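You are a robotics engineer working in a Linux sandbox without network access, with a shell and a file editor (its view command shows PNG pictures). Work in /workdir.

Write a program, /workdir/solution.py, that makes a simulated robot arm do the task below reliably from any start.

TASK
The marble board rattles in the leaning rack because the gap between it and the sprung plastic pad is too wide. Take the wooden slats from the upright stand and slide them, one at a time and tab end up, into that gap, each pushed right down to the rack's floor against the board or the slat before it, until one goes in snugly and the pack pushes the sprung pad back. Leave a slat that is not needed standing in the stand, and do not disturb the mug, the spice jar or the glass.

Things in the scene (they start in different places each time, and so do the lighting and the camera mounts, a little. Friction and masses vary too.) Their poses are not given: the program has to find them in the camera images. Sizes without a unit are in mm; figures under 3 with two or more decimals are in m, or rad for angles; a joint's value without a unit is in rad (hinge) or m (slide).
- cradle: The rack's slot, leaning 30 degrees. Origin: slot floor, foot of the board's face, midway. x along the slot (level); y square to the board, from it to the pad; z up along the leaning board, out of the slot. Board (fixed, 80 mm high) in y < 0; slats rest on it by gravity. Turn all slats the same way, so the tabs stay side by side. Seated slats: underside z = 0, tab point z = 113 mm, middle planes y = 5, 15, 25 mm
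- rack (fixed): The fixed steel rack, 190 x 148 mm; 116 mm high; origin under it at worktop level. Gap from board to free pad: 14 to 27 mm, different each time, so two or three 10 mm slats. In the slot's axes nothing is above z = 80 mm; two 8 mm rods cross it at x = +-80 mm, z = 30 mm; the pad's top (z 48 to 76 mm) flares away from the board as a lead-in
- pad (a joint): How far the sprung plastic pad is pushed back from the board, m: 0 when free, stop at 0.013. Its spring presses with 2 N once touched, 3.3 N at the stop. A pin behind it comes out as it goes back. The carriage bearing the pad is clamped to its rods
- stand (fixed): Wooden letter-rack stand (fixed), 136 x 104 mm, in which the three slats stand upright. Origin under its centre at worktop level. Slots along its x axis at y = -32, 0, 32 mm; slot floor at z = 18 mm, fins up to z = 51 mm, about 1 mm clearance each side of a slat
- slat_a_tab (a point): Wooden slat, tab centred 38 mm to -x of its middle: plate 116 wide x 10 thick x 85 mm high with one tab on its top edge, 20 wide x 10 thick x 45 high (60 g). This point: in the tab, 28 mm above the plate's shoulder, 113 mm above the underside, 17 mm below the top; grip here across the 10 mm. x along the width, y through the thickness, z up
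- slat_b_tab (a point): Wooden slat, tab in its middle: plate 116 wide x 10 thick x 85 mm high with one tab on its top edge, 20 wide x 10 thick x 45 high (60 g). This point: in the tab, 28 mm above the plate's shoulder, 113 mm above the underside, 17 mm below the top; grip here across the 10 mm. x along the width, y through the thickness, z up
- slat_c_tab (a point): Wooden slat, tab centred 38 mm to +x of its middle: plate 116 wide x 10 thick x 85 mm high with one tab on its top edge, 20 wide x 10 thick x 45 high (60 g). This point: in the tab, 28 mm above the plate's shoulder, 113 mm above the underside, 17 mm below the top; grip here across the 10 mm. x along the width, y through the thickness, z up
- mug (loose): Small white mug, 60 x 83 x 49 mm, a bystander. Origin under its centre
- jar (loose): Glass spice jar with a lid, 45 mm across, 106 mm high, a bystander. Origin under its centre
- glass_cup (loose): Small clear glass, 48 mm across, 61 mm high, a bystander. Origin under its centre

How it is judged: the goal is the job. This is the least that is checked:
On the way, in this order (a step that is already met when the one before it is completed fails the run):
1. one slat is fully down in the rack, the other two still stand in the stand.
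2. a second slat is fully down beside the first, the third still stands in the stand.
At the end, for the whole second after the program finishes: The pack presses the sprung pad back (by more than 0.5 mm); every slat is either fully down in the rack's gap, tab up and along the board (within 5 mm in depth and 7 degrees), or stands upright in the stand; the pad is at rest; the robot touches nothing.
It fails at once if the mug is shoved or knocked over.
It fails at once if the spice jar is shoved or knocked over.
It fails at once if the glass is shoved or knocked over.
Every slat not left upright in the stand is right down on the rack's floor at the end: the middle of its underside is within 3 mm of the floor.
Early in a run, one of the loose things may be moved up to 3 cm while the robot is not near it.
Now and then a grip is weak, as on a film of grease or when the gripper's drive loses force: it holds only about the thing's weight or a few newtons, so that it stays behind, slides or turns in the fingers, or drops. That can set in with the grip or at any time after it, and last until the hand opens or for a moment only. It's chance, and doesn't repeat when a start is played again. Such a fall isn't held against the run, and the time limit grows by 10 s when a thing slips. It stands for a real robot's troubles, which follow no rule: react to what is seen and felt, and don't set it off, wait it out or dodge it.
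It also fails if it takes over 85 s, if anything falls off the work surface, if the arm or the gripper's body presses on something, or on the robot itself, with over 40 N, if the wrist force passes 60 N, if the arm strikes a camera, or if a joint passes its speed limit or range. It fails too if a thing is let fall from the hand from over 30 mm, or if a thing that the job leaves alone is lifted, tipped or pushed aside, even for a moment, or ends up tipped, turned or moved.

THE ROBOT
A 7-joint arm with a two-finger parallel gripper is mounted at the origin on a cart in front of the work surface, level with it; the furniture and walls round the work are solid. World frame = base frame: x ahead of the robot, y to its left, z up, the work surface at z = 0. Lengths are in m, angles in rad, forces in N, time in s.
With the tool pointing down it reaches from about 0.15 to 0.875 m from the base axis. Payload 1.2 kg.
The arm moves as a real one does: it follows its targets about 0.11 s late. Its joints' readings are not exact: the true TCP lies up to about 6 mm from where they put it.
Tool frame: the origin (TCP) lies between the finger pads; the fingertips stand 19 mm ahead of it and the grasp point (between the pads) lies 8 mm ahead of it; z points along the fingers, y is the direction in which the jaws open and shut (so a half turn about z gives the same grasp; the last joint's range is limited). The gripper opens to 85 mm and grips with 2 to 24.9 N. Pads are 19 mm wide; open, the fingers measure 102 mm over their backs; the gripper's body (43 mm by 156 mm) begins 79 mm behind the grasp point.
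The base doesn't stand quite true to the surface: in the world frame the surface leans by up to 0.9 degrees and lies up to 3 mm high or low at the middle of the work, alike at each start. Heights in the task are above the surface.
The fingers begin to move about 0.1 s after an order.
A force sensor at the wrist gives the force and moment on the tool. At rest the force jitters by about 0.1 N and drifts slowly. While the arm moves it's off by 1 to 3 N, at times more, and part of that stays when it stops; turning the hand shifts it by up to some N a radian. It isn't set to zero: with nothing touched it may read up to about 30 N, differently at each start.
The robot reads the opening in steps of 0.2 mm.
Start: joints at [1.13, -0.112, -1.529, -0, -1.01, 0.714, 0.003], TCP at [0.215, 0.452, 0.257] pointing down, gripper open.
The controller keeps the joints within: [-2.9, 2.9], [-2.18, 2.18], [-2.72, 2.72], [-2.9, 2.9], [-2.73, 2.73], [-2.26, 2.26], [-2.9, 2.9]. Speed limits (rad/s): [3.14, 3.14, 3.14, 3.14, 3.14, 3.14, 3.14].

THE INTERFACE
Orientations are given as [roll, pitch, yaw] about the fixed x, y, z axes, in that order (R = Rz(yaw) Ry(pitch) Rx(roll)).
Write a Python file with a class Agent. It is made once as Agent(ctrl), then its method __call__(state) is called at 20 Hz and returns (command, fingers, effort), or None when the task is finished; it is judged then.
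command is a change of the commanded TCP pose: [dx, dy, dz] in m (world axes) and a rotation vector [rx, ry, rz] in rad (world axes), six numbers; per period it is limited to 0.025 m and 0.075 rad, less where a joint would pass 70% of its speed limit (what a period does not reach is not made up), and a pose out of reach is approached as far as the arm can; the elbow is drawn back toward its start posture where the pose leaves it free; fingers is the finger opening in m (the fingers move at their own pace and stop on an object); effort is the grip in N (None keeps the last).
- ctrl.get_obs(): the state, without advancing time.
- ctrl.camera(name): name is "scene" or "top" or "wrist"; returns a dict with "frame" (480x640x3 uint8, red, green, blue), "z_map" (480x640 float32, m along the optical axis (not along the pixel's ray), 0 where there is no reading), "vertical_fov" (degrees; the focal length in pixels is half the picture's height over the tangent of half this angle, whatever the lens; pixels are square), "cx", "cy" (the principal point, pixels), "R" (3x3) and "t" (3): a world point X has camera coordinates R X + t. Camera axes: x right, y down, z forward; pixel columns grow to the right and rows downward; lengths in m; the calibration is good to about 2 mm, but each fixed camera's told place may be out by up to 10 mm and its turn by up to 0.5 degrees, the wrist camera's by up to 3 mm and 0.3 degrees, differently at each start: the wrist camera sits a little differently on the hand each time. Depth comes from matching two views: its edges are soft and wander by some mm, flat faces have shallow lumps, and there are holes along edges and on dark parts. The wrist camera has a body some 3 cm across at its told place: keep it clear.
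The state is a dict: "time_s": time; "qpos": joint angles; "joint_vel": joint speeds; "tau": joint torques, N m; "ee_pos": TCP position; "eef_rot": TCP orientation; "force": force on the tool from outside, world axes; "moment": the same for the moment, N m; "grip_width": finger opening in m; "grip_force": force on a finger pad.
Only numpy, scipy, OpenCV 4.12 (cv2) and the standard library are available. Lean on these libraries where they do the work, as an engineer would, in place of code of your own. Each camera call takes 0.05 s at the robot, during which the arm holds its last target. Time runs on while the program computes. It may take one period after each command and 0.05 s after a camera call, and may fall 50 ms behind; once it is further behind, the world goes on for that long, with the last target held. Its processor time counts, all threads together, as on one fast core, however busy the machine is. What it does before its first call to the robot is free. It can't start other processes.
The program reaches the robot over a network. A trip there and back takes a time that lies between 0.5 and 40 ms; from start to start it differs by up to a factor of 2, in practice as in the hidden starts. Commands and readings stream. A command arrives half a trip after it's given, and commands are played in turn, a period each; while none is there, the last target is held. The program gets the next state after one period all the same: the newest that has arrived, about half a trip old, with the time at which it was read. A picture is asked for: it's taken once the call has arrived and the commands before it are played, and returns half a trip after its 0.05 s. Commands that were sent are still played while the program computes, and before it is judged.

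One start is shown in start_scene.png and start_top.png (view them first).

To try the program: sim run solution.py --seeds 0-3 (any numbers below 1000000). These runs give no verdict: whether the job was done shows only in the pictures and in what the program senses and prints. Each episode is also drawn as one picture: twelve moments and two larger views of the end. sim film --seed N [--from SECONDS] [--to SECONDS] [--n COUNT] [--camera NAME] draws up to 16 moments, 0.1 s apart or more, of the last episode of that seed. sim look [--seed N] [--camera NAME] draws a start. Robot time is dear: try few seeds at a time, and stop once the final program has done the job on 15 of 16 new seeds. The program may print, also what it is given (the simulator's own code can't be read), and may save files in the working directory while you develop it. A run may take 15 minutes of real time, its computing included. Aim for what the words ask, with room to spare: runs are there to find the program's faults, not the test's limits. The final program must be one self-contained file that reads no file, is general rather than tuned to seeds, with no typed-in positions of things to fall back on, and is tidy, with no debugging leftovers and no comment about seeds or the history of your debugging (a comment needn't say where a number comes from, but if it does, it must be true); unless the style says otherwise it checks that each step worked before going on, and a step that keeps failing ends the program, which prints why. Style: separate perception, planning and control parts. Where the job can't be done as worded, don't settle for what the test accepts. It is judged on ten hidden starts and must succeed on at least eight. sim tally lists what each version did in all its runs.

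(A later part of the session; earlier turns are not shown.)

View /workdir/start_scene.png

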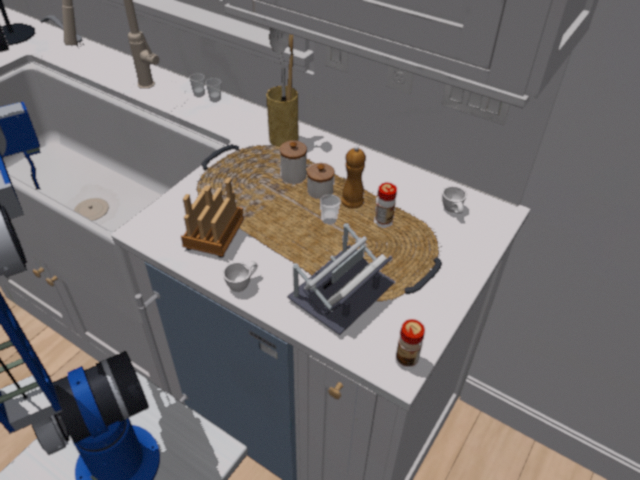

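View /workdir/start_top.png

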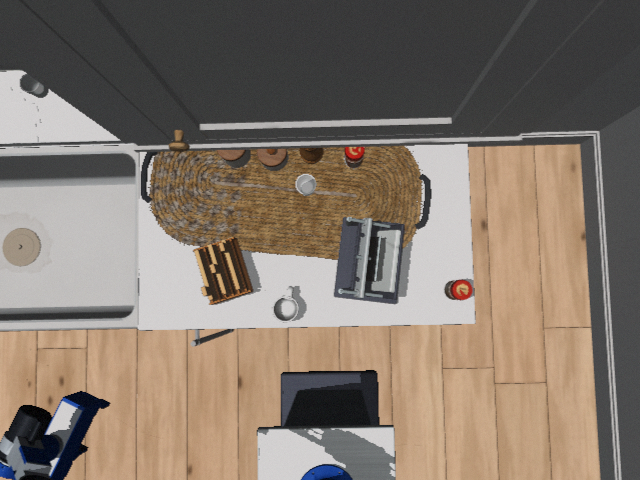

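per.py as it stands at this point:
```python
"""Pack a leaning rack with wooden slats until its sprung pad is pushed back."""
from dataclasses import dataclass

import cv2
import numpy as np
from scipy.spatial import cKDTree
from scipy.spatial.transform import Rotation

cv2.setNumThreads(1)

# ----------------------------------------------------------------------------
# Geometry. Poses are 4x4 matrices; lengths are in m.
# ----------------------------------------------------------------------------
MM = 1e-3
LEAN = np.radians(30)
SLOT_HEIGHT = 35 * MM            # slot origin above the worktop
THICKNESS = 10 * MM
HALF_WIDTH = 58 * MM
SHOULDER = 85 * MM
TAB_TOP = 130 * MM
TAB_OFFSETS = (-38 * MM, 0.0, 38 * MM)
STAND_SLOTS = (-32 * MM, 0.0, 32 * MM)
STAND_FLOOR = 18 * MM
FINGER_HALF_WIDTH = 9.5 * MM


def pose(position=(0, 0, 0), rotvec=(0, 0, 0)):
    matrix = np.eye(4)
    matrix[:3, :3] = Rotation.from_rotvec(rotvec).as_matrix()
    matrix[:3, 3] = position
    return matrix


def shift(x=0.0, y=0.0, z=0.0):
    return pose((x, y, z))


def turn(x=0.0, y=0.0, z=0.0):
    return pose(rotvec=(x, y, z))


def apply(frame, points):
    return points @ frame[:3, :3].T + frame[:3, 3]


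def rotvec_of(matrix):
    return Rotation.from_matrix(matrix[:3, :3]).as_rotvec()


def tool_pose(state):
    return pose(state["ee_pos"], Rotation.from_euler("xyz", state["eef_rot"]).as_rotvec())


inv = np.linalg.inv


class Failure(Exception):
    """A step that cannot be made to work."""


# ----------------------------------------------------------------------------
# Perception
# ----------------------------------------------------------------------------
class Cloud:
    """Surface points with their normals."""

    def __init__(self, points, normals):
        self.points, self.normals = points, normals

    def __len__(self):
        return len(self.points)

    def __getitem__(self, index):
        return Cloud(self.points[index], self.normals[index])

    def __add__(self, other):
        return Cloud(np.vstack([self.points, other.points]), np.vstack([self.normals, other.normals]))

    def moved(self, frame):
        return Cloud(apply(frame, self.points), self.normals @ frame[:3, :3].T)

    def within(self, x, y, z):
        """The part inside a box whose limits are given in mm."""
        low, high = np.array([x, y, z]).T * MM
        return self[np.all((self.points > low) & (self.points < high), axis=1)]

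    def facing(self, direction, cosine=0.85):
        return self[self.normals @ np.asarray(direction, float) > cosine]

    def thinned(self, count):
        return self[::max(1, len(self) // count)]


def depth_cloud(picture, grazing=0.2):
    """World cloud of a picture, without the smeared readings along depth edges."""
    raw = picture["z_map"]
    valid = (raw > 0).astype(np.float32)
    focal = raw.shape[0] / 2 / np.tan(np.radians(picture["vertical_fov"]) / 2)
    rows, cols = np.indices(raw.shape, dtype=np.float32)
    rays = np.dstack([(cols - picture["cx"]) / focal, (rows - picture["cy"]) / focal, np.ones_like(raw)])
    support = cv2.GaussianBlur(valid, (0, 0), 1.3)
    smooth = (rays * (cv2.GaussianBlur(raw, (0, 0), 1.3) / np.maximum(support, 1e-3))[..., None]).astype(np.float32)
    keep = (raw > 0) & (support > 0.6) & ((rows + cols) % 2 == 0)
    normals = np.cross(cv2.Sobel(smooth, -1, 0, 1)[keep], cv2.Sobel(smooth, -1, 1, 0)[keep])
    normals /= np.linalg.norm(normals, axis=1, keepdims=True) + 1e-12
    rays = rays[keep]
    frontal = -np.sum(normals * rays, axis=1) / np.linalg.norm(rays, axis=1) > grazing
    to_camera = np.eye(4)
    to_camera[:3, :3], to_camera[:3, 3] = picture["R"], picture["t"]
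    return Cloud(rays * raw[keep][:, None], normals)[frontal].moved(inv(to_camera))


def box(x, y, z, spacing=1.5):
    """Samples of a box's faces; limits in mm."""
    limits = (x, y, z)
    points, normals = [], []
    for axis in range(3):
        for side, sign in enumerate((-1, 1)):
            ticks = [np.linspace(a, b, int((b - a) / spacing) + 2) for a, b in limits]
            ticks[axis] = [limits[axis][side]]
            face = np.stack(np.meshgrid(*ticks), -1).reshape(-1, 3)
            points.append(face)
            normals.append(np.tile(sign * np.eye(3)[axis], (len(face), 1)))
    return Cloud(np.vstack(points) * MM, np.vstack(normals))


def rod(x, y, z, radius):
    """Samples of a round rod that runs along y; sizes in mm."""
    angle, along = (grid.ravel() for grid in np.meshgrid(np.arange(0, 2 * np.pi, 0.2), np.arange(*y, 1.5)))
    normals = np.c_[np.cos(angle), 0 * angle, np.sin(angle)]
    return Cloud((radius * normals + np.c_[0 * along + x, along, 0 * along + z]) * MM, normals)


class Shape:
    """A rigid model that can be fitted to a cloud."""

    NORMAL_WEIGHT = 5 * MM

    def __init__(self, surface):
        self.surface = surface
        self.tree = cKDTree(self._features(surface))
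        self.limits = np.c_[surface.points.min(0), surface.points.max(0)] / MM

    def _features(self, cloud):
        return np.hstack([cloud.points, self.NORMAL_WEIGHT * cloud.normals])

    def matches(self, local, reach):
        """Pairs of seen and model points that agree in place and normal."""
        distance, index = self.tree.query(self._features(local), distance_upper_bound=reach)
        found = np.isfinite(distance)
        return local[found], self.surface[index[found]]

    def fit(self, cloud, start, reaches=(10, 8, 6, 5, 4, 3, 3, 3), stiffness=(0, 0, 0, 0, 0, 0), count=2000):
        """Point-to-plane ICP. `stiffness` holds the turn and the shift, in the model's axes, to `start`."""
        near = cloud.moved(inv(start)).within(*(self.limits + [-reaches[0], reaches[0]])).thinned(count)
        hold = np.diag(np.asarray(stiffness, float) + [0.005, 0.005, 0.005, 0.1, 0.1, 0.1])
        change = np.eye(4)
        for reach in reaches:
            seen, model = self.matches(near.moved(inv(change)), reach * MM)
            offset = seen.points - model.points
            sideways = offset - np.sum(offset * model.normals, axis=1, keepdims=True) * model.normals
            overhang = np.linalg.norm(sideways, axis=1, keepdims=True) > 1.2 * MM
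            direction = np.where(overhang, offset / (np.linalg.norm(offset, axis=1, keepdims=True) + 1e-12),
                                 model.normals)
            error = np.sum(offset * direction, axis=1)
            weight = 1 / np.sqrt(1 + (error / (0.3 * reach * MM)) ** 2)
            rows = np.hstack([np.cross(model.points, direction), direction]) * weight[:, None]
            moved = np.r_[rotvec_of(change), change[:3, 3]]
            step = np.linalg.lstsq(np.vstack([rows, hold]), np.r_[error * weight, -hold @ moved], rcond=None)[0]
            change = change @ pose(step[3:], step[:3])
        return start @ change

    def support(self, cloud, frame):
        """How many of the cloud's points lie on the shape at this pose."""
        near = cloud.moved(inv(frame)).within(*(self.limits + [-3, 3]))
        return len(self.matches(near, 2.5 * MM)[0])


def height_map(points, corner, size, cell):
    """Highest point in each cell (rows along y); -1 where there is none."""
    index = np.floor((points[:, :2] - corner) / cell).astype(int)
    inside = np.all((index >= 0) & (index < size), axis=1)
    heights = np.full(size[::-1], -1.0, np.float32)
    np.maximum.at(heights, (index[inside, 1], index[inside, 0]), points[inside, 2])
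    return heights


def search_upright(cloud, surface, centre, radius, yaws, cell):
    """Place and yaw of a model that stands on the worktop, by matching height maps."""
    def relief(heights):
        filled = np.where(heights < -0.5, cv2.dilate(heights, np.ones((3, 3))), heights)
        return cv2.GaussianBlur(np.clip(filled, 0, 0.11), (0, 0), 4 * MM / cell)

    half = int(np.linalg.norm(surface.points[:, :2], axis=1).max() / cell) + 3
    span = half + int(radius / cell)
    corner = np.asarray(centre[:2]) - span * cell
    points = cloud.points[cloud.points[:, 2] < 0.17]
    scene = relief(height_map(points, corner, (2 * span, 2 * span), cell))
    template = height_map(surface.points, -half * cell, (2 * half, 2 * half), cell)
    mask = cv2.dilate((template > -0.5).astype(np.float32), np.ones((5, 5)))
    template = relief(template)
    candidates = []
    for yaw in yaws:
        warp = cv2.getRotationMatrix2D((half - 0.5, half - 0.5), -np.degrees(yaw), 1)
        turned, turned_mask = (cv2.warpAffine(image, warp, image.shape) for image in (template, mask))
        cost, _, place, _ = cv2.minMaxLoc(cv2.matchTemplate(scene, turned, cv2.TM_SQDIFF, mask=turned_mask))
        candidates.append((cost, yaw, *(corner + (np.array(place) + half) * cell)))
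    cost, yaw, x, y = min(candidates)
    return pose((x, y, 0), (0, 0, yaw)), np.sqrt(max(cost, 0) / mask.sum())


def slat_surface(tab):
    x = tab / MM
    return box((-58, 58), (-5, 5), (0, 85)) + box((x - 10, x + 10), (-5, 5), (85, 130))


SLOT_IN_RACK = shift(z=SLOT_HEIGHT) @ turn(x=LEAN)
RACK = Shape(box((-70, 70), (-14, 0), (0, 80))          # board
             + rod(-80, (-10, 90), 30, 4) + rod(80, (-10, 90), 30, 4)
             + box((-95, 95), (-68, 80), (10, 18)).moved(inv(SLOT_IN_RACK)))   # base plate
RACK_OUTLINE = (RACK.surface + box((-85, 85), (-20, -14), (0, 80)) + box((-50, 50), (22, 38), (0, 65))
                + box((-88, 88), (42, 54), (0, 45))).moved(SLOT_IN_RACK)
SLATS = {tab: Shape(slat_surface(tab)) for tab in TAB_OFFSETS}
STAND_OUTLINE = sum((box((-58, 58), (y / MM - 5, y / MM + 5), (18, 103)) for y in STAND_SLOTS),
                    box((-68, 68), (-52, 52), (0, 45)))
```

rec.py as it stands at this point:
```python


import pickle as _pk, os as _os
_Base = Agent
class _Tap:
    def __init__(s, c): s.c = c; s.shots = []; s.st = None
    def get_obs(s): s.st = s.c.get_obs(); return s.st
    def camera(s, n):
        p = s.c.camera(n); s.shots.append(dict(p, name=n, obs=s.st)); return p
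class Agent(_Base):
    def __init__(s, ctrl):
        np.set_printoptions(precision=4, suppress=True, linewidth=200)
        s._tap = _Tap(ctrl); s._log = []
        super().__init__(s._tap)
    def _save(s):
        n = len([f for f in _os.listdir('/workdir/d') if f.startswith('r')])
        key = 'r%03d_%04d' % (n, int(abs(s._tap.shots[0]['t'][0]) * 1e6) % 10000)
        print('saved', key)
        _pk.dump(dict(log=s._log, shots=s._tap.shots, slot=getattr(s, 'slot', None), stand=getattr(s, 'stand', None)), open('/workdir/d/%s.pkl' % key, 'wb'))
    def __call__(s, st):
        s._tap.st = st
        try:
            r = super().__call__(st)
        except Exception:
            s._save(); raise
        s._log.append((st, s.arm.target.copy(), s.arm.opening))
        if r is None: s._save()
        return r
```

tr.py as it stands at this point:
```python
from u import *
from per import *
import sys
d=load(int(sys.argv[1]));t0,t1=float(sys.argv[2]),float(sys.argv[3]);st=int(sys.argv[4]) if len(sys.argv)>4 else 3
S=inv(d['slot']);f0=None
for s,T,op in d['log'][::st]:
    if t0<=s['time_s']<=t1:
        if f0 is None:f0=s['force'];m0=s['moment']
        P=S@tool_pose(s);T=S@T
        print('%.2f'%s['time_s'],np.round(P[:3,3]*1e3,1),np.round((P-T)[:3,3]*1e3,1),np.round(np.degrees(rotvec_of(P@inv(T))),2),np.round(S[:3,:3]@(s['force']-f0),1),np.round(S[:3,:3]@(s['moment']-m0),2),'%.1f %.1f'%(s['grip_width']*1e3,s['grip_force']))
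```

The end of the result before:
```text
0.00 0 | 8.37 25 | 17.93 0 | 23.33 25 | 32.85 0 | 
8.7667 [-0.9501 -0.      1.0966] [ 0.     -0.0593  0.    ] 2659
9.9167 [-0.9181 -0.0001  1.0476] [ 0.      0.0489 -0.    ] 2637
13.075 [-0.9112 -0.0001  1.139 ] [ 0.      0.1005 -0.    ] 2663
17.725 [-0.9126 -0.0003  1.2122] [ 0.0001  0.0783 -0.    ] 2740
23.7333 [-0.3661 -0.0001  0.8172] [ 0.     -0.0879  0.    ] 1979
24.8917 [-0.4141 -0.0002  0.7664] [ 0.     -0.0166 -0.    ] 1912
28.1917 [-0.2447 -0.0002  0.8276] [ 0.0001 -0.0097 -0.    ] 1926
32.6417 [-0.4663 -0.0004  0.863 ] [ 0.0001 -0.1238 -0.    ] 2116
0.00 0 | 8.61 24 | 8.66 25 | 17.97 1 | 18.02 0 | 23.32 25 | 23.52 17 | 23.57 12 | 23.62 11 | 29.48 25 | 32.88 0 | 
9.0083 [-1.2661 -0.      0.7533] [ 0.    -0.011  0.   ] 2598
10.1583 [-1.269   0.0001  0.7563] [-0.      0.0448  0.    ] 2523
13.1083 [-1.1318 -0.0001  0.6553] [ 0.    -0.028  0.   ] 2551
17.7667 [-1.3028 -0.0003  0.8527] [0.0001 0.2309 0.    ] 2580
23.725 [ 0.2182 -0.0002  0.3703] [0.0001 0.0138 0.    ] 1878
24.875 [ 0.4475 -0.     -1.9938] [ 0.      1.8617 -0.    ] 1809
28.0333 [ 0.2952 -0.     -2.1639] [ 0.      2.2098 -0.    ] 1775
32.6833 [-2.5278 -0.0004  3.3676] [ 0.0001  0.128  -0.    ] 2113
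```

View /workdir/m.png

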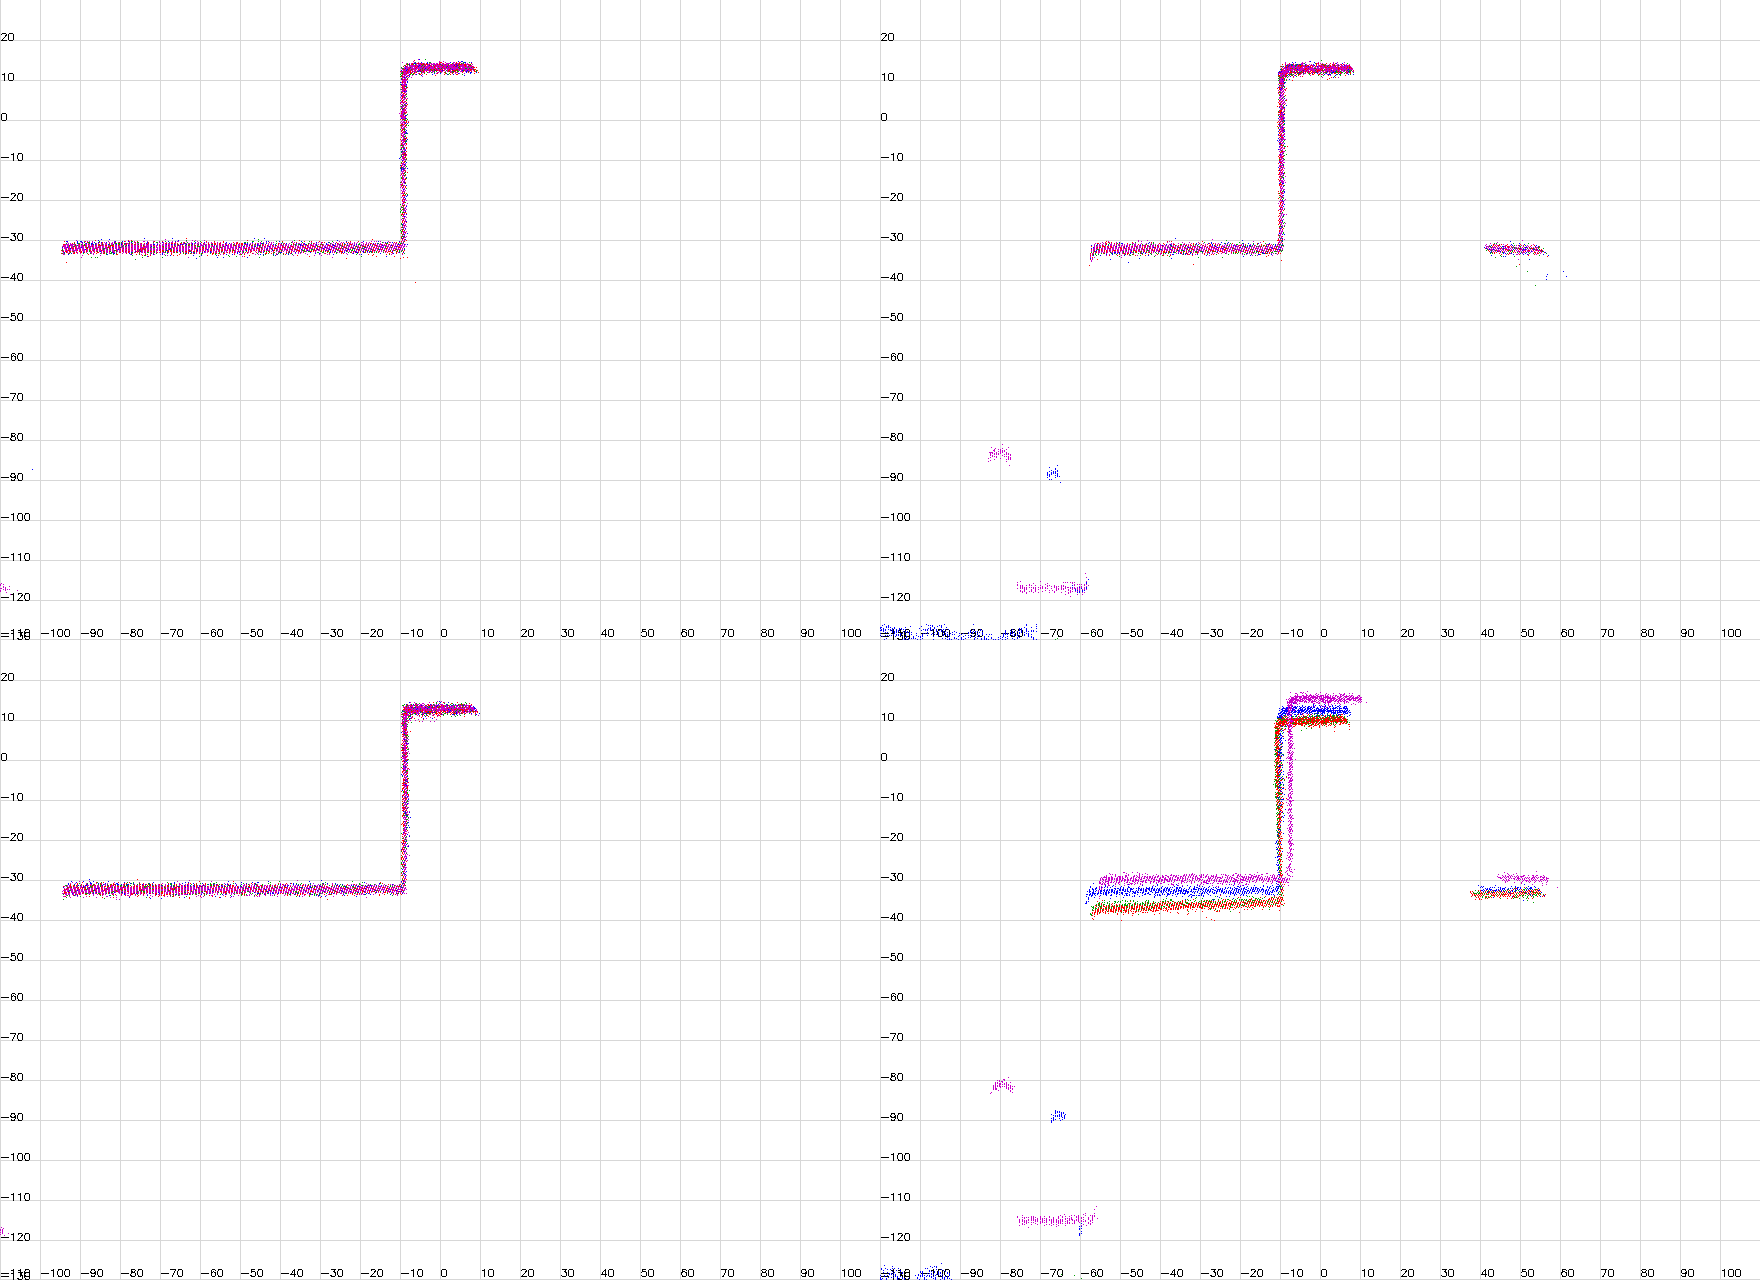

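```bash
cd /workdir; python3 - <<'E'
s=open('per.py').read()
s=s[:s.index('def slat_surface')].replace('from dataclasses import dataclass\n\n','')
s+='''def slat_surface(tab):
    x = tab / MM
    return box((-58, 58), (-5, 5), (0, 85)) + box((x - 10, x + 10), (-5, 5), (85, 130))


def ridges(half_thickness):
    """The plates of three slats standing in the stand."""
    plates = [box((-56, 56), (y / MM - half_thickness, y / MM + half_thickness), (18, 103)) for y in STAND_SLOTS]
    return sum(plates[1:], plates[0])


SLOT_IN_RACK = shift(z=SLOT_HEIGHT) @ turn(x=LEAN)
RACK = Shape(box((-70, 70), (-14, 0), (0, 80))                                    # board
             + rod(-80, (-10, 90), 30, 4) + rod(80, (-10, 90), 30, 4)
             + box((-95, 95), (-68, 80), (10, 18)).moved(inv(SLOT_IN_RACK)))      # base plate
RACK_OUTLINE = (RACK.surface + box((-85, 85), (-20, -14), (0, 80))                # back plate
                + box((-50, 50), (22, 38), (0, 65))                               # pad
                + box((-88, 88), (42, 54), (0, 45))).moved(SLOT_IN_RACK)          # carriage
STAND_OUTLINE = ridges(5) + box((-68, 68), (-52, 52), (0, 45))
SHOULDER_LINES = Shape(ridges(1.5).facing(UP))
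SLATS = {tab: Shape(slat_surface(tab)) for tab in TAB_OFFSETS}


class Eyes:
    """The cameras. Wrist pictures are corrected for the mount's error, measured on the fingers."""

    def __init__(self, ctrl, state):
        self.ctrl = ctrl
        picture = ctrl.camera("wrist")
        tool = tool_pose(state)
        self.told_mount = inv(tool) @ camera_pose(picture)
        hand = depth_cloud(picture).moved(self.told_mount)
        self.mount = shift(*-self._mount_error(hand, state["grip_width"] / 2 / MM)) @ self.told_mount

    @staticmethod
    def _mount_error(hand, half):
        left = hand.within((-12, 12), (-half - 7, -half + 7), (-7, 12)).facing((0, 1, 0), 0.8)
        right = hand.within((-12, 12), (half - 7, half + 7), (-7, 12)).facing((0, -1, 0), 0.8)
        edges = hand.within((-16, -3), (-half - 18, half + 18), (-45, 10)).facing((-1, 0, 0), 0.9)
        if min(len(left), len(right), len(edges)) < 10:
            raise Failure("the wrist camera does not see the fingers")
        return np.array([np.median(edges.points[:, 0]) + FINGER_HALF_WIDTH,
                         (np.median(left.points[:, 1]) + np.median(right.points[:, 1])) / 2, 0.0])

    def overhead(self):
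        picture = self.ctrl.camera("top")
        return depth_cloud(picture, grazing=0).moved(camera_pose(picture))

    def in_hand(self):
        """The wrist camera's cloud in the tool frame."""
        return depth_cloud(self.ctrl.camera("wrist")).moved(self.mount)

    def close_up(self):
        """The wrist camera's cloud in the world frame."""
        picture = self.ctrl.camera("wrist")
        return depth_cloud(picture).moved(camera_pose(picture) @ inv(self.told_mount) @ self.mount)


def find_fixtures(cloud):
    """Rough poses of the rack's slot and of the stand, x pointing away from the robot."""
    yaws = np.radians(np.arange(-84, 85, 6))
    found = []
    for name, outline in (("rack", RACK_OUTLINE), ("stand", STAND_OUTLINE)):
        frame, misfit = search_upright(cloud, outline, (REACH / 2, 0), REACH / 2, yaws, 5 * MM)
        if misfit > 25 * MM:
            raise Failure(f"the {name} is not seen on the worktop")
        found.append(frame)
    return found[0] @ SLOT_IN_RACK, found[1]


def refine_slot(cloud, slot):
    slot = RACK.fit(cloud, slot, reaches=(25, 20, 15, 10, 8, 6, 5, 4, 3, 3, 3), count=3000)
    if RACK.support(cloud, slot) < 4000:
        raise Failure("the rack does not look as expected from close by")
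    return slot


def refine_stand(cloud, stand):
    yaws = rotvec_of(stand)[2] + np.radians(np.arange(-10, 11, 2))
    stand, _ = search_upright(cloud, STAND_OUTLINE, stand[:3, 3], 30 * MM, yaws, 2 * MM)
    return SHOULDER_LINES.fit(cloud, stand, reaches=(10, 8, 6, 6, 6, 6, 6, 6))


def pad_distance(cloud, slot):
    """Distance from the board to the pad's face, from the pad's flare."""
    flare = cloud.moved(inv(slot)).within((-42, 42), (8, 60), (54, 72)).facing((0, -1, FLARE_SLOPE), 0.9)
    if len(flare) < 100:
        raise Failure("the pad is not seen")
    return np.median(flare.points[:, 1] - (flare.points[:, 2] - FLARE_FOOT) * FLARE_SLOPE)


def standing_slats(cloud, stand):
    """The slats that stand in the stand: {tab offset: pose}."""
    local = cloud.moved(inv(stand))
    found = {}
    for y in STAND_SLOTS:
        top = local.within((-65, 65), (y / MM - 14, y / MM + 14), (142, 154)).facing(UP)
        if len(top) >= 15:
            x = np.median(top.points[:, 0])
            tab = min(TAB_OFFSETS, key=lambda offset: abs(offset - x))
            found[tab] = stand @ shift(x - tab, y, STAND_FLOOR)
    return found


def slat_in_plane(cloud, tab, starts):
    """Pose of a slat that can only have slid and turned in its own plane; None if it is not there."""
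    plane = starts[0]
    edge_on = cloud.moved(inv(plane)).within((-170, 170), (-4, 4), (-80, 220)).moved(plane)
    fits = [SLATS[tab].fit(edge_on, start, reaches=(20, 15, 10, 6, 4, 3, 3), stiffness=(50, 0, 50, 0, 500, 0), count=500)
            for start in starts]
    support, best = max(((SLATS[tab].support(edge_on, fit), fit) for fit in fits), key=lambda pair: pair[0])
    return best if support > 250 else None


def turned_about_tab(slat, tab, degrees):
    pivot = shift(tab, 0, GRIP_HEIGHT - 8 * MM)
    return [slat @ pivot @ turn(y=np.radians(angle)) @ inv(pivot) for angle in degrees]


def measure_grip(hand, tab, last_grip):
    """Tool pose in the held slat's frame."""
    slat = slat_in_plane(hand, tab, turned_about_tab(inv(last_grip), tab, (0, -18, 18, -35, 35)))
    if slat is None:
        raise Dropped
    return inv(slat)


def slat_in_slot(cloud, slot, tab, place, hint=None):
    """Pose, in the slot's frame, of the slat at this place in the pack."""
    starts = [shift(0, place_y(place), z * MM) @ turn(y=np.radians(angle))
              for z, angle in ((0, 0), (25, 0), (50, 0), (20, -18), (20, 18))]
    if hint is not None:
        starts.append(shift(hint[0, 3], place_y(place), hint[2, 3]) @ turn(y=pitch_of(hint)))
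    return slat_in_plane(cloud.moved(inv(slot)), tab, starts)


# ----------------------------------------------------------------------------
# Planning
# ----------------------------------------------------------------------------
DOWN = turn(y=np.pi)             # tool along -z, wrist camera on the +x side
SNUG = 0.9 * MM                  # pad travel that counts as pushed back
LOWEST_TOOL = SHOULDER + 22 * MM  # keeps the fingertips above the pack's shoulders
MAX_TOOL_PITCH = np.radians(7)
LIFT = 145 * MM                  # clears the other slats' tabs


def place_y(place):
    return (place + 0.5) * THICKNESS


def tab_grip(tab):
    """Tool pose in the slat's frame for a grip across the tab's thickness."""
    return shift(tab, 0, GRIP_HEIGHT) @ DOWN


def slat_order(gap):
    """The centre-tab slat takes the snug place, since pushing does not twist it in the fingers."""
    near, centre, far = TAB_OFFSETS
    return [near, centre, far] if gap < 2 * THICKNESS - SNUG else [near, far, centre]


def stand_view(stand):
    return stand @ shift(x=-40 * MM, z=200 * MM) @ DOWN


def slot_view(slot, y=15 * MM, z=170 * MM):
    return slot @ shift(-20 * MM, y, z) @ DOWN


def turn_in_hand(grip):
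    """The slat's turn in its own plane when the tool points straight down the slot."""
    return pitch_of(DOWN @ inv(grip))


def entry_pose(grip, y, height):
    """Slat pose in the slot's frame with its lowest corner at `height`.

    The tool makes up for a small turn in the fingers. A slat that has swung further goes in as it hangs.
    """
    pitch = turn_in_hand(grip)
    if abs(pitch) < MAX_TOOL_PITCH:
        return shift(0, y, height)
    return on_corner(pitch, y, height, 1.0)


def on_corner(pitch, y, height, share):
    """A slat turned by `share` of `pitch` about its low corner, set in so that it clears the rods."""
    corner = np.sign(pitch) * HALF_WIDTH
    inset = np.sign(pitch) * np.clip(34 * MM * np.tan(abs(pitch)) - 10 * MM, 0, 12 * MM)
    return shift(corner - inset, y, height) @ turn(y=pitch * share) @ shift(x=-corner)


def lowest_corner(slat):
    return apply(slat, np.array([[-HALF_WIDTH, 0, 0], [HALF_WIDTH, 0, 0]]))[:, 2].min()


def is_seated(slat):
    return slat[2, 3] < 1.8 * MM and abs(pitch_of(slat)) < np.radians(2)


def has_slipped(grip, before):
    change = inv(before) @ grip
    return np.linalg.norm(change[:3, 3]) > 2 * MM or abs(pitch_of(change)) > np.radians(2)


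def smooth_path(start, waypoints, speed, turn_rate=0.9, blend=0.35):
    """Tool targets, one a period, along straight legs whose ends and corners are blended."""
    knots = np.array([np.r_[w[:3, 3], rotvec_of(w @ inv(start))] for w in [start, *waypoints]])
    legs = np.diff(knots, axis=0)
    durations = np.maximum(np.linalg.norm(legs[:, :3], axis=1) / speed, np.linalg.norm(legs[:, 3:], axis=1) / turn_rate)
    times = np.r_[0, np.cumsum(durations + 1e-3)]
    window = np.hanning(round(blend / PERIOD) + 2)[1:-1]
    ticks = np.arange(2 - len(window), times[-1] / PERIOD + len(window)) * PERIOD
    samples = np.column_stack([np.convolve(np.interp(ticks, times, column), window / window.sum(), "valid")
                               for column in knots.T])
    return [pose(sample[:3], sample[3:]) @ turn(*rotvec_of(start)) for sample in samples]


# ----------------------------------------------------------------------------
# Control. Motions are generators that yield one command a period.
# ----------------------------------------------------------------------------
PERIOD = 0.05
FULL_GRIP, LIGHT_GRIP = 24.9, 3.0
WIDE, NARROW = 85 * MM, 28 * MM


class Arm:
    def __init__(self, state):
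        self.state = state
        self.target = tool_pose(state)
        self.opening, self.effort = WIDE, FULL_GRIP
        self.holding = False

    @property
    def pose(self):
        return tool_pose(self.state)

    @property
    def grip_is_weak(self):
        return self.state["grip_force"] < 0.75 * self.effort

    def step(self, target):
        command = np.r_[target[:3, 3] - self.target[:3, 3], rotvec_of(target @ inv(self.target))]
        self.target = target
        yield command, self.opening, self.effort
        if self.holding and self.state["grip_width"] < THICKNESS / 2:
            raise Dropped

    def wait(self, seconds):
        for _ in range(round(seconds / PERIOD)):
            yield from self.step(self.target)

    def move(self, *waypoints, speed=0.3, settle=0.0, force_limit=20.0):
        """Follow the waypoints. Returns False if contact, felt at the wrist, stopped the move."""
        unloaded = self.state["force"]
        targets = smooth_path(self.target, waypoints, speed)
        pressed = 0
        for target in targets + targets[-1:] * round(settle / PERIOD):
            pressed = pressed + 1 if np.linalg.norm(self.state["force"] - unloaded) > force_limit else 0
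            if pressed == 2:
                yield from self.relax()
                return False
            yield from self.step(target)
        return True

    def travel(self, *waypoints, **options):
        """A move that should touch nothing."""
        if not (yield from self.move(*waypoints, **options)):
            raise Failure("the arm ran into something")

    def relax(self):
        """Stop pressing: bring the target back to where the arm is."""
        yield from self.step(self.pose)
        yield from self.wait(0.15)

    def trim(self):
        """At rest and untouched, take the reported pose as the origin of further commands."""
        self.target = self.pose

    def close(self, width):
        """Close the fingers. Returns whether they hold something of this width."""
        self.opening, self.effort = 0.0, FULL_GRIP
        yield from self.wait(0.3)
        for _ in range(20):
            if self.state["grip_force"] > 1:
                break
            yield from self.wait(PERIOD)
        yield from self.wait(0.1)
        self.holding = abs(self.state["grip_width"] - width) < 2.5 * MM
        return self.holding

    def release(self, opening=NARROW):
        self.holding, self.opening, self.effort = False, opening, FULL_GRIP
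        yield from self.wait(0.35)


# ----------------------------------------------------------------------------
# The job
# ----------------------------------------------------------------------------
ATTEMPTS = 4


class Agent:
    def __init__(self, ctrl):
        self.ctrl = ctrl
        self.arm = Arm(ctrl.get_obs())
        self.eyes = self.slot = self.stand = None
        self.grip = None         # tool pose in the held slat's frame
        self.pack = []           # tab offsets of the seated slats, from the board outward
        self.job = self.run()

    def __call__(self, state):
        self.arm.state = state
        return next(self.job, None)

    def report(self, message):
        print(f"{self.arm.state['time_s']:5.1f} s: {message}")

    def run(self):
        try:
            gap = yield from self.survey()
            for tab in slat_order(gap):
                view = yield from self.add_slat(tab)
                travel = pad_distance(view, self.slot) - gap
                self.report(f"slat {len(self.pack)} is seated; the pad is {travel / MM:.1f} mm back")
                if travel > SNUG:
                    self.check_pack(view)
                    self.report("done")
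                    return
            raise Failure("all the slats are in and the pad is still free")
        except Failure as failure:
            self.report(f"stopped: {failure}")

    def survey(self):
        """Find the rack and the stand. Returns the gap between the board and the free pad."""
        arm = self.arm
        yield from arm.wait(0.2)
        self.eyes = Eyes(self.ctrl, arm.state)
        self.slot, self.stand = find_fixtures(self.eyes.overhead())
        yield from arm.travel(self.stand @ shift(z=240 * MM) @ DOWN, slot_view(self.slot, y=70 * MM),
                              speed=0.35, settle=0.5)
        arm.trim()
        oblique = self.eyes.close_up()
        self.slot = refine_slot(oblique, self.slot)
        yield from arm.travel(slot_view(self.slot), settle=0.3)
        straight = self.eyes.close_up()
        self.slot = refine_slot(oblique + straight, self.slot)
        gap = pad_distance(straight, self.slot)
        self.report(f"the gap is {gap / MM:.1f} mm")
        return gap

    def add_slat(self, tab):
        """Move one slat from the stand into the pack. Returns a view of the result."""
        seen = None
        try:
            yield from self.take_from_stand(tab)
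            yield from self.carry(tab)
            seen = yield from self.insert(tab)
        except Dropped:
            self.report("the slat slipped out of the fingers")
            yield from self.arm.release()
        for _ in range(ATTEMPTS):
            view, slat = yield from self.inspect(tab, seen)
            if slat is None:
                raise Failure("the slat is not in the rack")
            if is_seated(slat):
                self.pack.append(tab)
                return view
            self.report(f"the slat stands {slat[2, 3] / MM:.1f} mm high; pushing it down")
            try:
                seen = yield from self.push_down(tab, slat)
            except Dropped:
                yield from self.arm.release()
        raise Failure("a slat will not go down to the rack's floor")

    def take_from_stand(self, tab):
        """Grip the slat and start to lift it; a grip that proves weak is renewed."""
        arm = self.arm
        route = [self.slot @ shift(0, 40 * MM, 200 * MM) @ DOWN]
        for attempt in range(ATTEMPTS):
            arm.opening = WIDE
            yield from arm.travel(*route, stand_view(self.stand), speed=0.35, settle=0.45)
            arm.trim()
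            view = self.eyes.close_up()
            if not self.pack and attempt == 0:
                self.stand = refine_stand(view, self.stand)
            slats = standing_slats(view, self.stand)
            if set(slats) != set(TAB_OFFSETS) - set(self.pack):
                raise Failure("the slats in the stand are not as expected")
            on_tab = slats[tab] @ tab_grip(tab)
            route = [on_tab @ shift(z=-50 * MM)]
            arm.opening = NARROW
            reached = yield from arm.move(*route, on_tab, speed=0.12, settle=0.25, force_limit=10)
            try:
                if reached and (yield from arm.close(THICKNESS)):
                    self.grip = measure_grip(self.eyes.in_hand(), tab, tab_grip(tab))
                    yield from arm.move(on_tab @ shift(z=-18 * MM), speed=0.08, settle=0.15)
                    if not self.slat_moved(tab) and not arm.grip_is_weak:
                        return
                    yield from arm.move(on_tab, speed=0.05, settle=0.1, force_limit=6)
            except Dropped:
                pass
            self.report("the grip is not sound; gripping again")
            yield from arm.release()
        raise Failure("cannot get a sound grip on the slat")

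    def slat_moved(self, tab):
        """Measure the grip again and say whether the slat has moved in the fingers."""
        before, self.grip = self.grip, measure_grip(self.eyes.in_hand(), tab, self.grip)
        moved = has_slipped(self.grip, before)
        if moved:
            self.report(f"the slat moved in the fingers: held at {self.grip[2, 3] / MM:.0f} mm, "
                        f"turned {np.degrees(turn_in_hand(self.grip)):.0f} degrees")
        return moved

    def carry(self, tab):
        arm = self.arm
        lifted = arm.target @ shift(z=18 * MM - LIFT)
        over_pad = self.slot @ shift(0, place_y(len(self.pack)) + 40 * MM, 125 * MM) @ tab_grip(tab)
        yield from arm.travel(lifted, over_pad, speed=0.25, settle=0.15)

    def insert(self, tab):
        """Bring the held slat over its place and slide it down. Returns its pose in the slot when let go."""
        arm, y = self.arm, place_y(len(self.pack))
        for clearance in (2.5 * MM, 4.5 * MM, 1.5 * MM, 3.5 * MM):
            for _ in range(ATTEMPTS):
                self.slat_moved(tab)
                yield from arm.travel(self.tool_for(y + clearance, 95 * MM), speed=0.12, settle=0.4)
                if not self.slat_moved(tab):
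                    break
            arm.trim()
            yield from arm.move(self.tool_for(y + clearance, 77 * MM), self.tool_for(y + 0.3 * MM, 68 * MM),
                                speed=0.05, settle=0.1, force_limit=8)
            self.slat_moved(tab)
            if lowest_corner(self.held_slat()) < 74 * MM:
                return (yield from self.slide_down(tab))
            self.report("the slat missed the gap")
        raise Failure("the slat will not enter the gap")

    def slide_down(self, tab):
        """Slide the slat to the floor, watching it in the fingers, and let go. Returns its pose in the slot."""
        arm, y = self.arm, place_y(len(self.pack)) + 0.3 * MM
        for height, speed, force_limit in ((45, 0.04, 14), (25, 0.05, 14), (6, 0.05, 14), (-4, 0.015, 7)):
            if height * MM > lowest_corner(self.held_slat()):
                continue
            free = yield from arm.move(self.tool_for(y, height * MM), speed=speed, force_limit=force_limit,
                                       settle=0.2 if height < 0 else 0)
            held_at = self.grip[2, 3]
            self.slat_moved(tab)
            pushed_back = self.grip[2, 3] < min(held_at - 2 * MM, GRIP_HEIGHT - 8 * MM)
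            if not free or pushed_back:
                break
        yield from arm.relax()
        slat = self.held_slat()
        if abs(pitch_of(slat)) > MAX_TOOL_PITCH and lowest_corner(slat) < 5 * MM:
            slat = yield from self.roll_level(slat)
        yield from arm.release()
        return slat

    def roll_level(self, slat):
        """Roll a slat that stands on a corner on to its underside, letting it pivot in a light grip."""
        arm = self.arm
        pivot = (self.grip @ shift(z=8 * MM))[:, 3]
        corner = shift(x=np.sign(pitch_of(slat)) * HALF_WIDTH)
        poses = [slat @ corner @ turn(y=-pitch_of(slat) * share) @ inv(corner) for share in np.linspace(0.2, 1, 5)]
        arm.effort = LIGHT_GRIP
        yield from arm.move(*(shift(*(self.slot @ (p - slat) @ pivot)[:3]) @ arm.target for p in poses),
                            speed=0.06, settle=0.15, force_limit=8)
        return poses[-1]

    def push_down(self, tab, slat):
        """Grip a slat that stands high in the slot and slide it down."""
        arm = self.arm
        grip = shift(tab, 0, GRIP_HEIGHT - 8 * MM) @ turn(y=-pitch_of(slat)) @ shift(z=8 * MM) @ DOWN
        if abs(pitch_of(slat)) < MAX_TOOL_PITCH:
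            grip = tab_grip(tab)
        on_tab = self.slot @ slat @ grip
        reached = yield from arm.move(on_tab @ shift(z=-45 * MM), on_tab, speed=0.1, settle=0.25, force_limit=8)
        if not (reached and (yield from arm.close(THICKNESS))):
            raise Dropped
        self.grip = measure_grip(self.eyes.in_hand(), tab, grip)
        return (yield from self.slide_down(tab))

    def inspect(self, tab, seen):
        """Back the open hand out of the slot and find the slat there. Returns the view and the slat's pose."""
        arm = self.arm
        height = 170 * MM + (0 if seen is None else max(0, seen[2, 3]))
        here = inv(self.slot) @ arm.target
        clear = self.slot @ shift(z=max(0, height - 12 * MM - here[2, 3])) @ here
        yield from arm.travel(clear, slot_view(self.slot, z=height), speed=0.15, settle=0.3)
        view = self.eyes.close_up()
        return view, slat_in_slot(view, self.slot, tab, len(self.pack), seen)

    def check_pack(self, view):
        for place, tab in enumerate(self.pack):
            slat = slat_in_slot(view, self.slot, tab, place)
            if slat is None or not is_seated(slat):
                raise Failure(f"slat {place + 1} is no longer seated")

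    def held_slat(self):
        """Pose of the held slat in the slot's frame."""
        return inv(self.slot) @ self.arm.pose @ inv(self.grip)

    def tool_for(self, y, height):
        """Tool pose that puts the held slat at `y` in the slot with its lowest corner at `height`."""
        tool = entry_pose(self.grip, y, height) @ self.grip
        tool[2, 3] = max(tool[2, 3], LOWEST_TOOL)
        return self.slot @ tool
'''
s=s.replace('''FINGER_HALF_WIDTH = 9.5 * MM
''','''FLARE_FOOT = 49.8 * MM           # where the flare's plane meets the pad's face
FLARE_SLOPE = 2 / 3
FINGER_HALF_WIDTH = 9.5 * MM
GRIP_HEIGHT = 118 * MM           # TCP above a gripped slat's underside
REACH = 0.875
UP = (0, 0, 1)
''')
s=s.replace('''def tool_pose(state)''','''def pitch_of(matrix):
    """Turn about y of a pose that is turned about little else."""
    return np.arctan2(matrix[0, 2], matrix[2, 2])


def tool_pose(state)''')
s=s.replace('''    """A step that cannot be made to work."""
''','''    """A step that cannot be made to work."""


class Dropped(Exception):
    """The slat is no longer in the fingers."""
''')
s=s.replace('''def depth_cloud(picture, grazing=0.2):
    """World cloud of a picture,''','''def camera_pose(picture):
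    to_camera = np.eye(4)
    to_camera[:3, :3], to_camera[:3, 3] = picture["R"], picture["t"]
    return inv(to_camera)


def depth_cloud(picture, grazing=0.2):
    """A picture's cloud in the camera's frame,''')
s=s.replace('''    to_camera = np.eye(4)
    to_camera[:3, :3], to_camera[:3, 3] = picture["R"], picture["t"]
    return Cloud(rays * raw[keep][:, None], normals)[frontal].moved(inv(to_camera))''','''    return Cloud(rays * raw[keep][:, None], normals)[frontal]''')
s=s.replace("self.normals @ np.asarray(direction, float) > cosine]","self.normals @ np.asarray(direction, float) > cosine * np.linalg.norm(direction)]")
open('solution.py','w').write(s)
E
sed -i 's/from per import/from solution import/' tr.py
python3 - <<'E'
s=open('/workdir/rec.py').read()
s=s.replace("        print('saved', key)\n","""        print('saved', key)
        ev = []; last = None
        for st, T, op in s._log:
            g = round(st['grip_force'] / 3) * 3
            if g != last: ev.append('%.1f:%d' % (st['time_s'], round(st['grip_force'])))
            last = g
        print('grip', ' '.join(ev))
""")
open('/workdir/rec.py','w').write(s)
E
cat solution.py rec.py > dev.py; sim run dev.py --seeds 2-5
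```

```text
seed 2: stopped at 55.96 s: the program stopped with an error, or used up its computing time (55.96 s, 0.55 s of it while the program computed)
  peaks (forces smoothed over 0.04 s; joint_speed as a share of its limit): {'wrist_N': 9.76, 'joint_speed': 0.39}
  printed:
    Traceback (most recent call last):
      File "/workdir/dev.py", line 768, in __call__
        if r is None: s._save()
                      ~~~~~~~^^
      File "/workdir/dev.py", line 760, in _save
        _pk.dump(dict(log=s._log, shots=s._tap.shots, slot=getattr(s, 'slot', None), stand=getattr(s, 'stand', None)), open('/workdir/d/%s.pkl' % key, 'wb'))
        ~~~~~~~~^^^^^^^^^^^^^^^^^^^^^^^^^^^^^^^^^^^^^^^^^^^^^^^^^^^^^^^^^^^^^^^^^^^^^^^^^^^^^^^^^^^^^^^^^^^^^^^^^^^^^^^^^^^^^^^^^^^^^^^^^^^^^^^^^^^^^^^^^^^^^
    OSError: [Errno 27] File too large
      5.0 s: the gap is 19.1 mm
     20.2 s: slat 1 is seated; the pad is 0.1 mm back
     26.1 s: the grip is not sound; gripping again
     40.2 s: slat 2 is seated; the pad is 0.8 mm back
     55.9 s: slat 3 is seated; the pad is 10.7 mm back
     55.9 s: done
    saved r006_8858
    grip 0.0:0 9.0:25 19.0:0 24.2:25 25.1:14 25.1:5 25.2:25 26.2:0 29.2:25 38.9:0 44.5:25 54.4:0
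seed 3: stopped at 50.77 s: the program stopped with an error, or used up its computing time (50.77 s, 0.52 s of it while the program computed)
  peaks (forces smoothed over 0.04 s; joint_speed as a share of its limit): {'wrist_N': 8.27, 'joint_speed': 0.43}
  printed:
    Traceback (most recent call last):
      File "/workdir/dev.py", line 768, in __call__
        if r is None: s._save()
                      ~~~~~~~^^
      File "/workdir/dev.py", line 760, in _save
        _pk.dump(dict(log=s._log, shots=s._tap.shots, slot=getattr(s, 'slot', None), stand=getattr(s, 'stand', None)), open('/workdir/d/%s.pkl' % key, 'wb'))
        ~~~~~~~~^^^^^^^^^^^^^^^^^^^^^^^^^^^^^^^^^^^^^^^^^^^^^^^^^^^^^^^^^^^^^^^^^^^^^^^^^^^^^^^^^^^^^^^^^^^^^^^^^^^^^^^^^^^^^^^^^^^^^^^^^^^^^^^^^^^^^^^^^^^^^
    OSError: [Errno 27] File too large
      4.9 s: the gap is 23.3 mm
     20.0 s: slat 1 is seated; the pad is 0.0 mm back
     27.7 s: the slat moved in the fingers: held at 120 mm, turned -6 degrees
     35.5 s: slat 2 is seated; the pad is -0.0 mm back
     50.7 s: slat 3 is seated; the pad is 6.9 mm back
     50.7 s: done
    saved r005_8852
    grip 0.0:0 8.7:25 18.8:0 24.2:25 26.8:10 26.8:25 34.0:0 39.5:25 49.5:0
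seed 4: ran (7.82 s, 0.46 s of it while the program computed)
  peaks (forces smoothed over 0.04 s; joint_speed as a share of its limit): {'wrist_N': 2.14, 'joint_speed': 0.28}
  printed:
      4.8 s: the gap is 16.2 mm
      6.4 s: stopped: the slats in the stand are not as expected
    saved r003_8849
    grip 0.0:0
seed 5: ran (36.26 s, 0.69 s of it while the program computed)
  peaks (forces smoothed over 0.04 s; joint_speed as a share of its limit): {'wrist_N': 9.65, 'joint_speed': 0.45}
  printed:
      4.8 s: the gap is 14.7 mm
     20.0 s: slat 1 is seated; the pad is -0.1 mm back
     34.7 s: slat 2 is seated; the pad is 5.0 mm back
     34.7 s: done
    saved r004_8857
    grip 0.0:0 8.8:25 18.7:0 23.9:25 33.5:0
seed 2 drawn, picture: /workdir/pics/film_9_2.png
seed 3 drawn, picture: /workdir/pics/film_9_3.png
seed 4 drawn, picture: /workdir/pics/film_9_4.png
seed 5 drawn, picture: /workdir/pics/film_9_5.png
4 run
```

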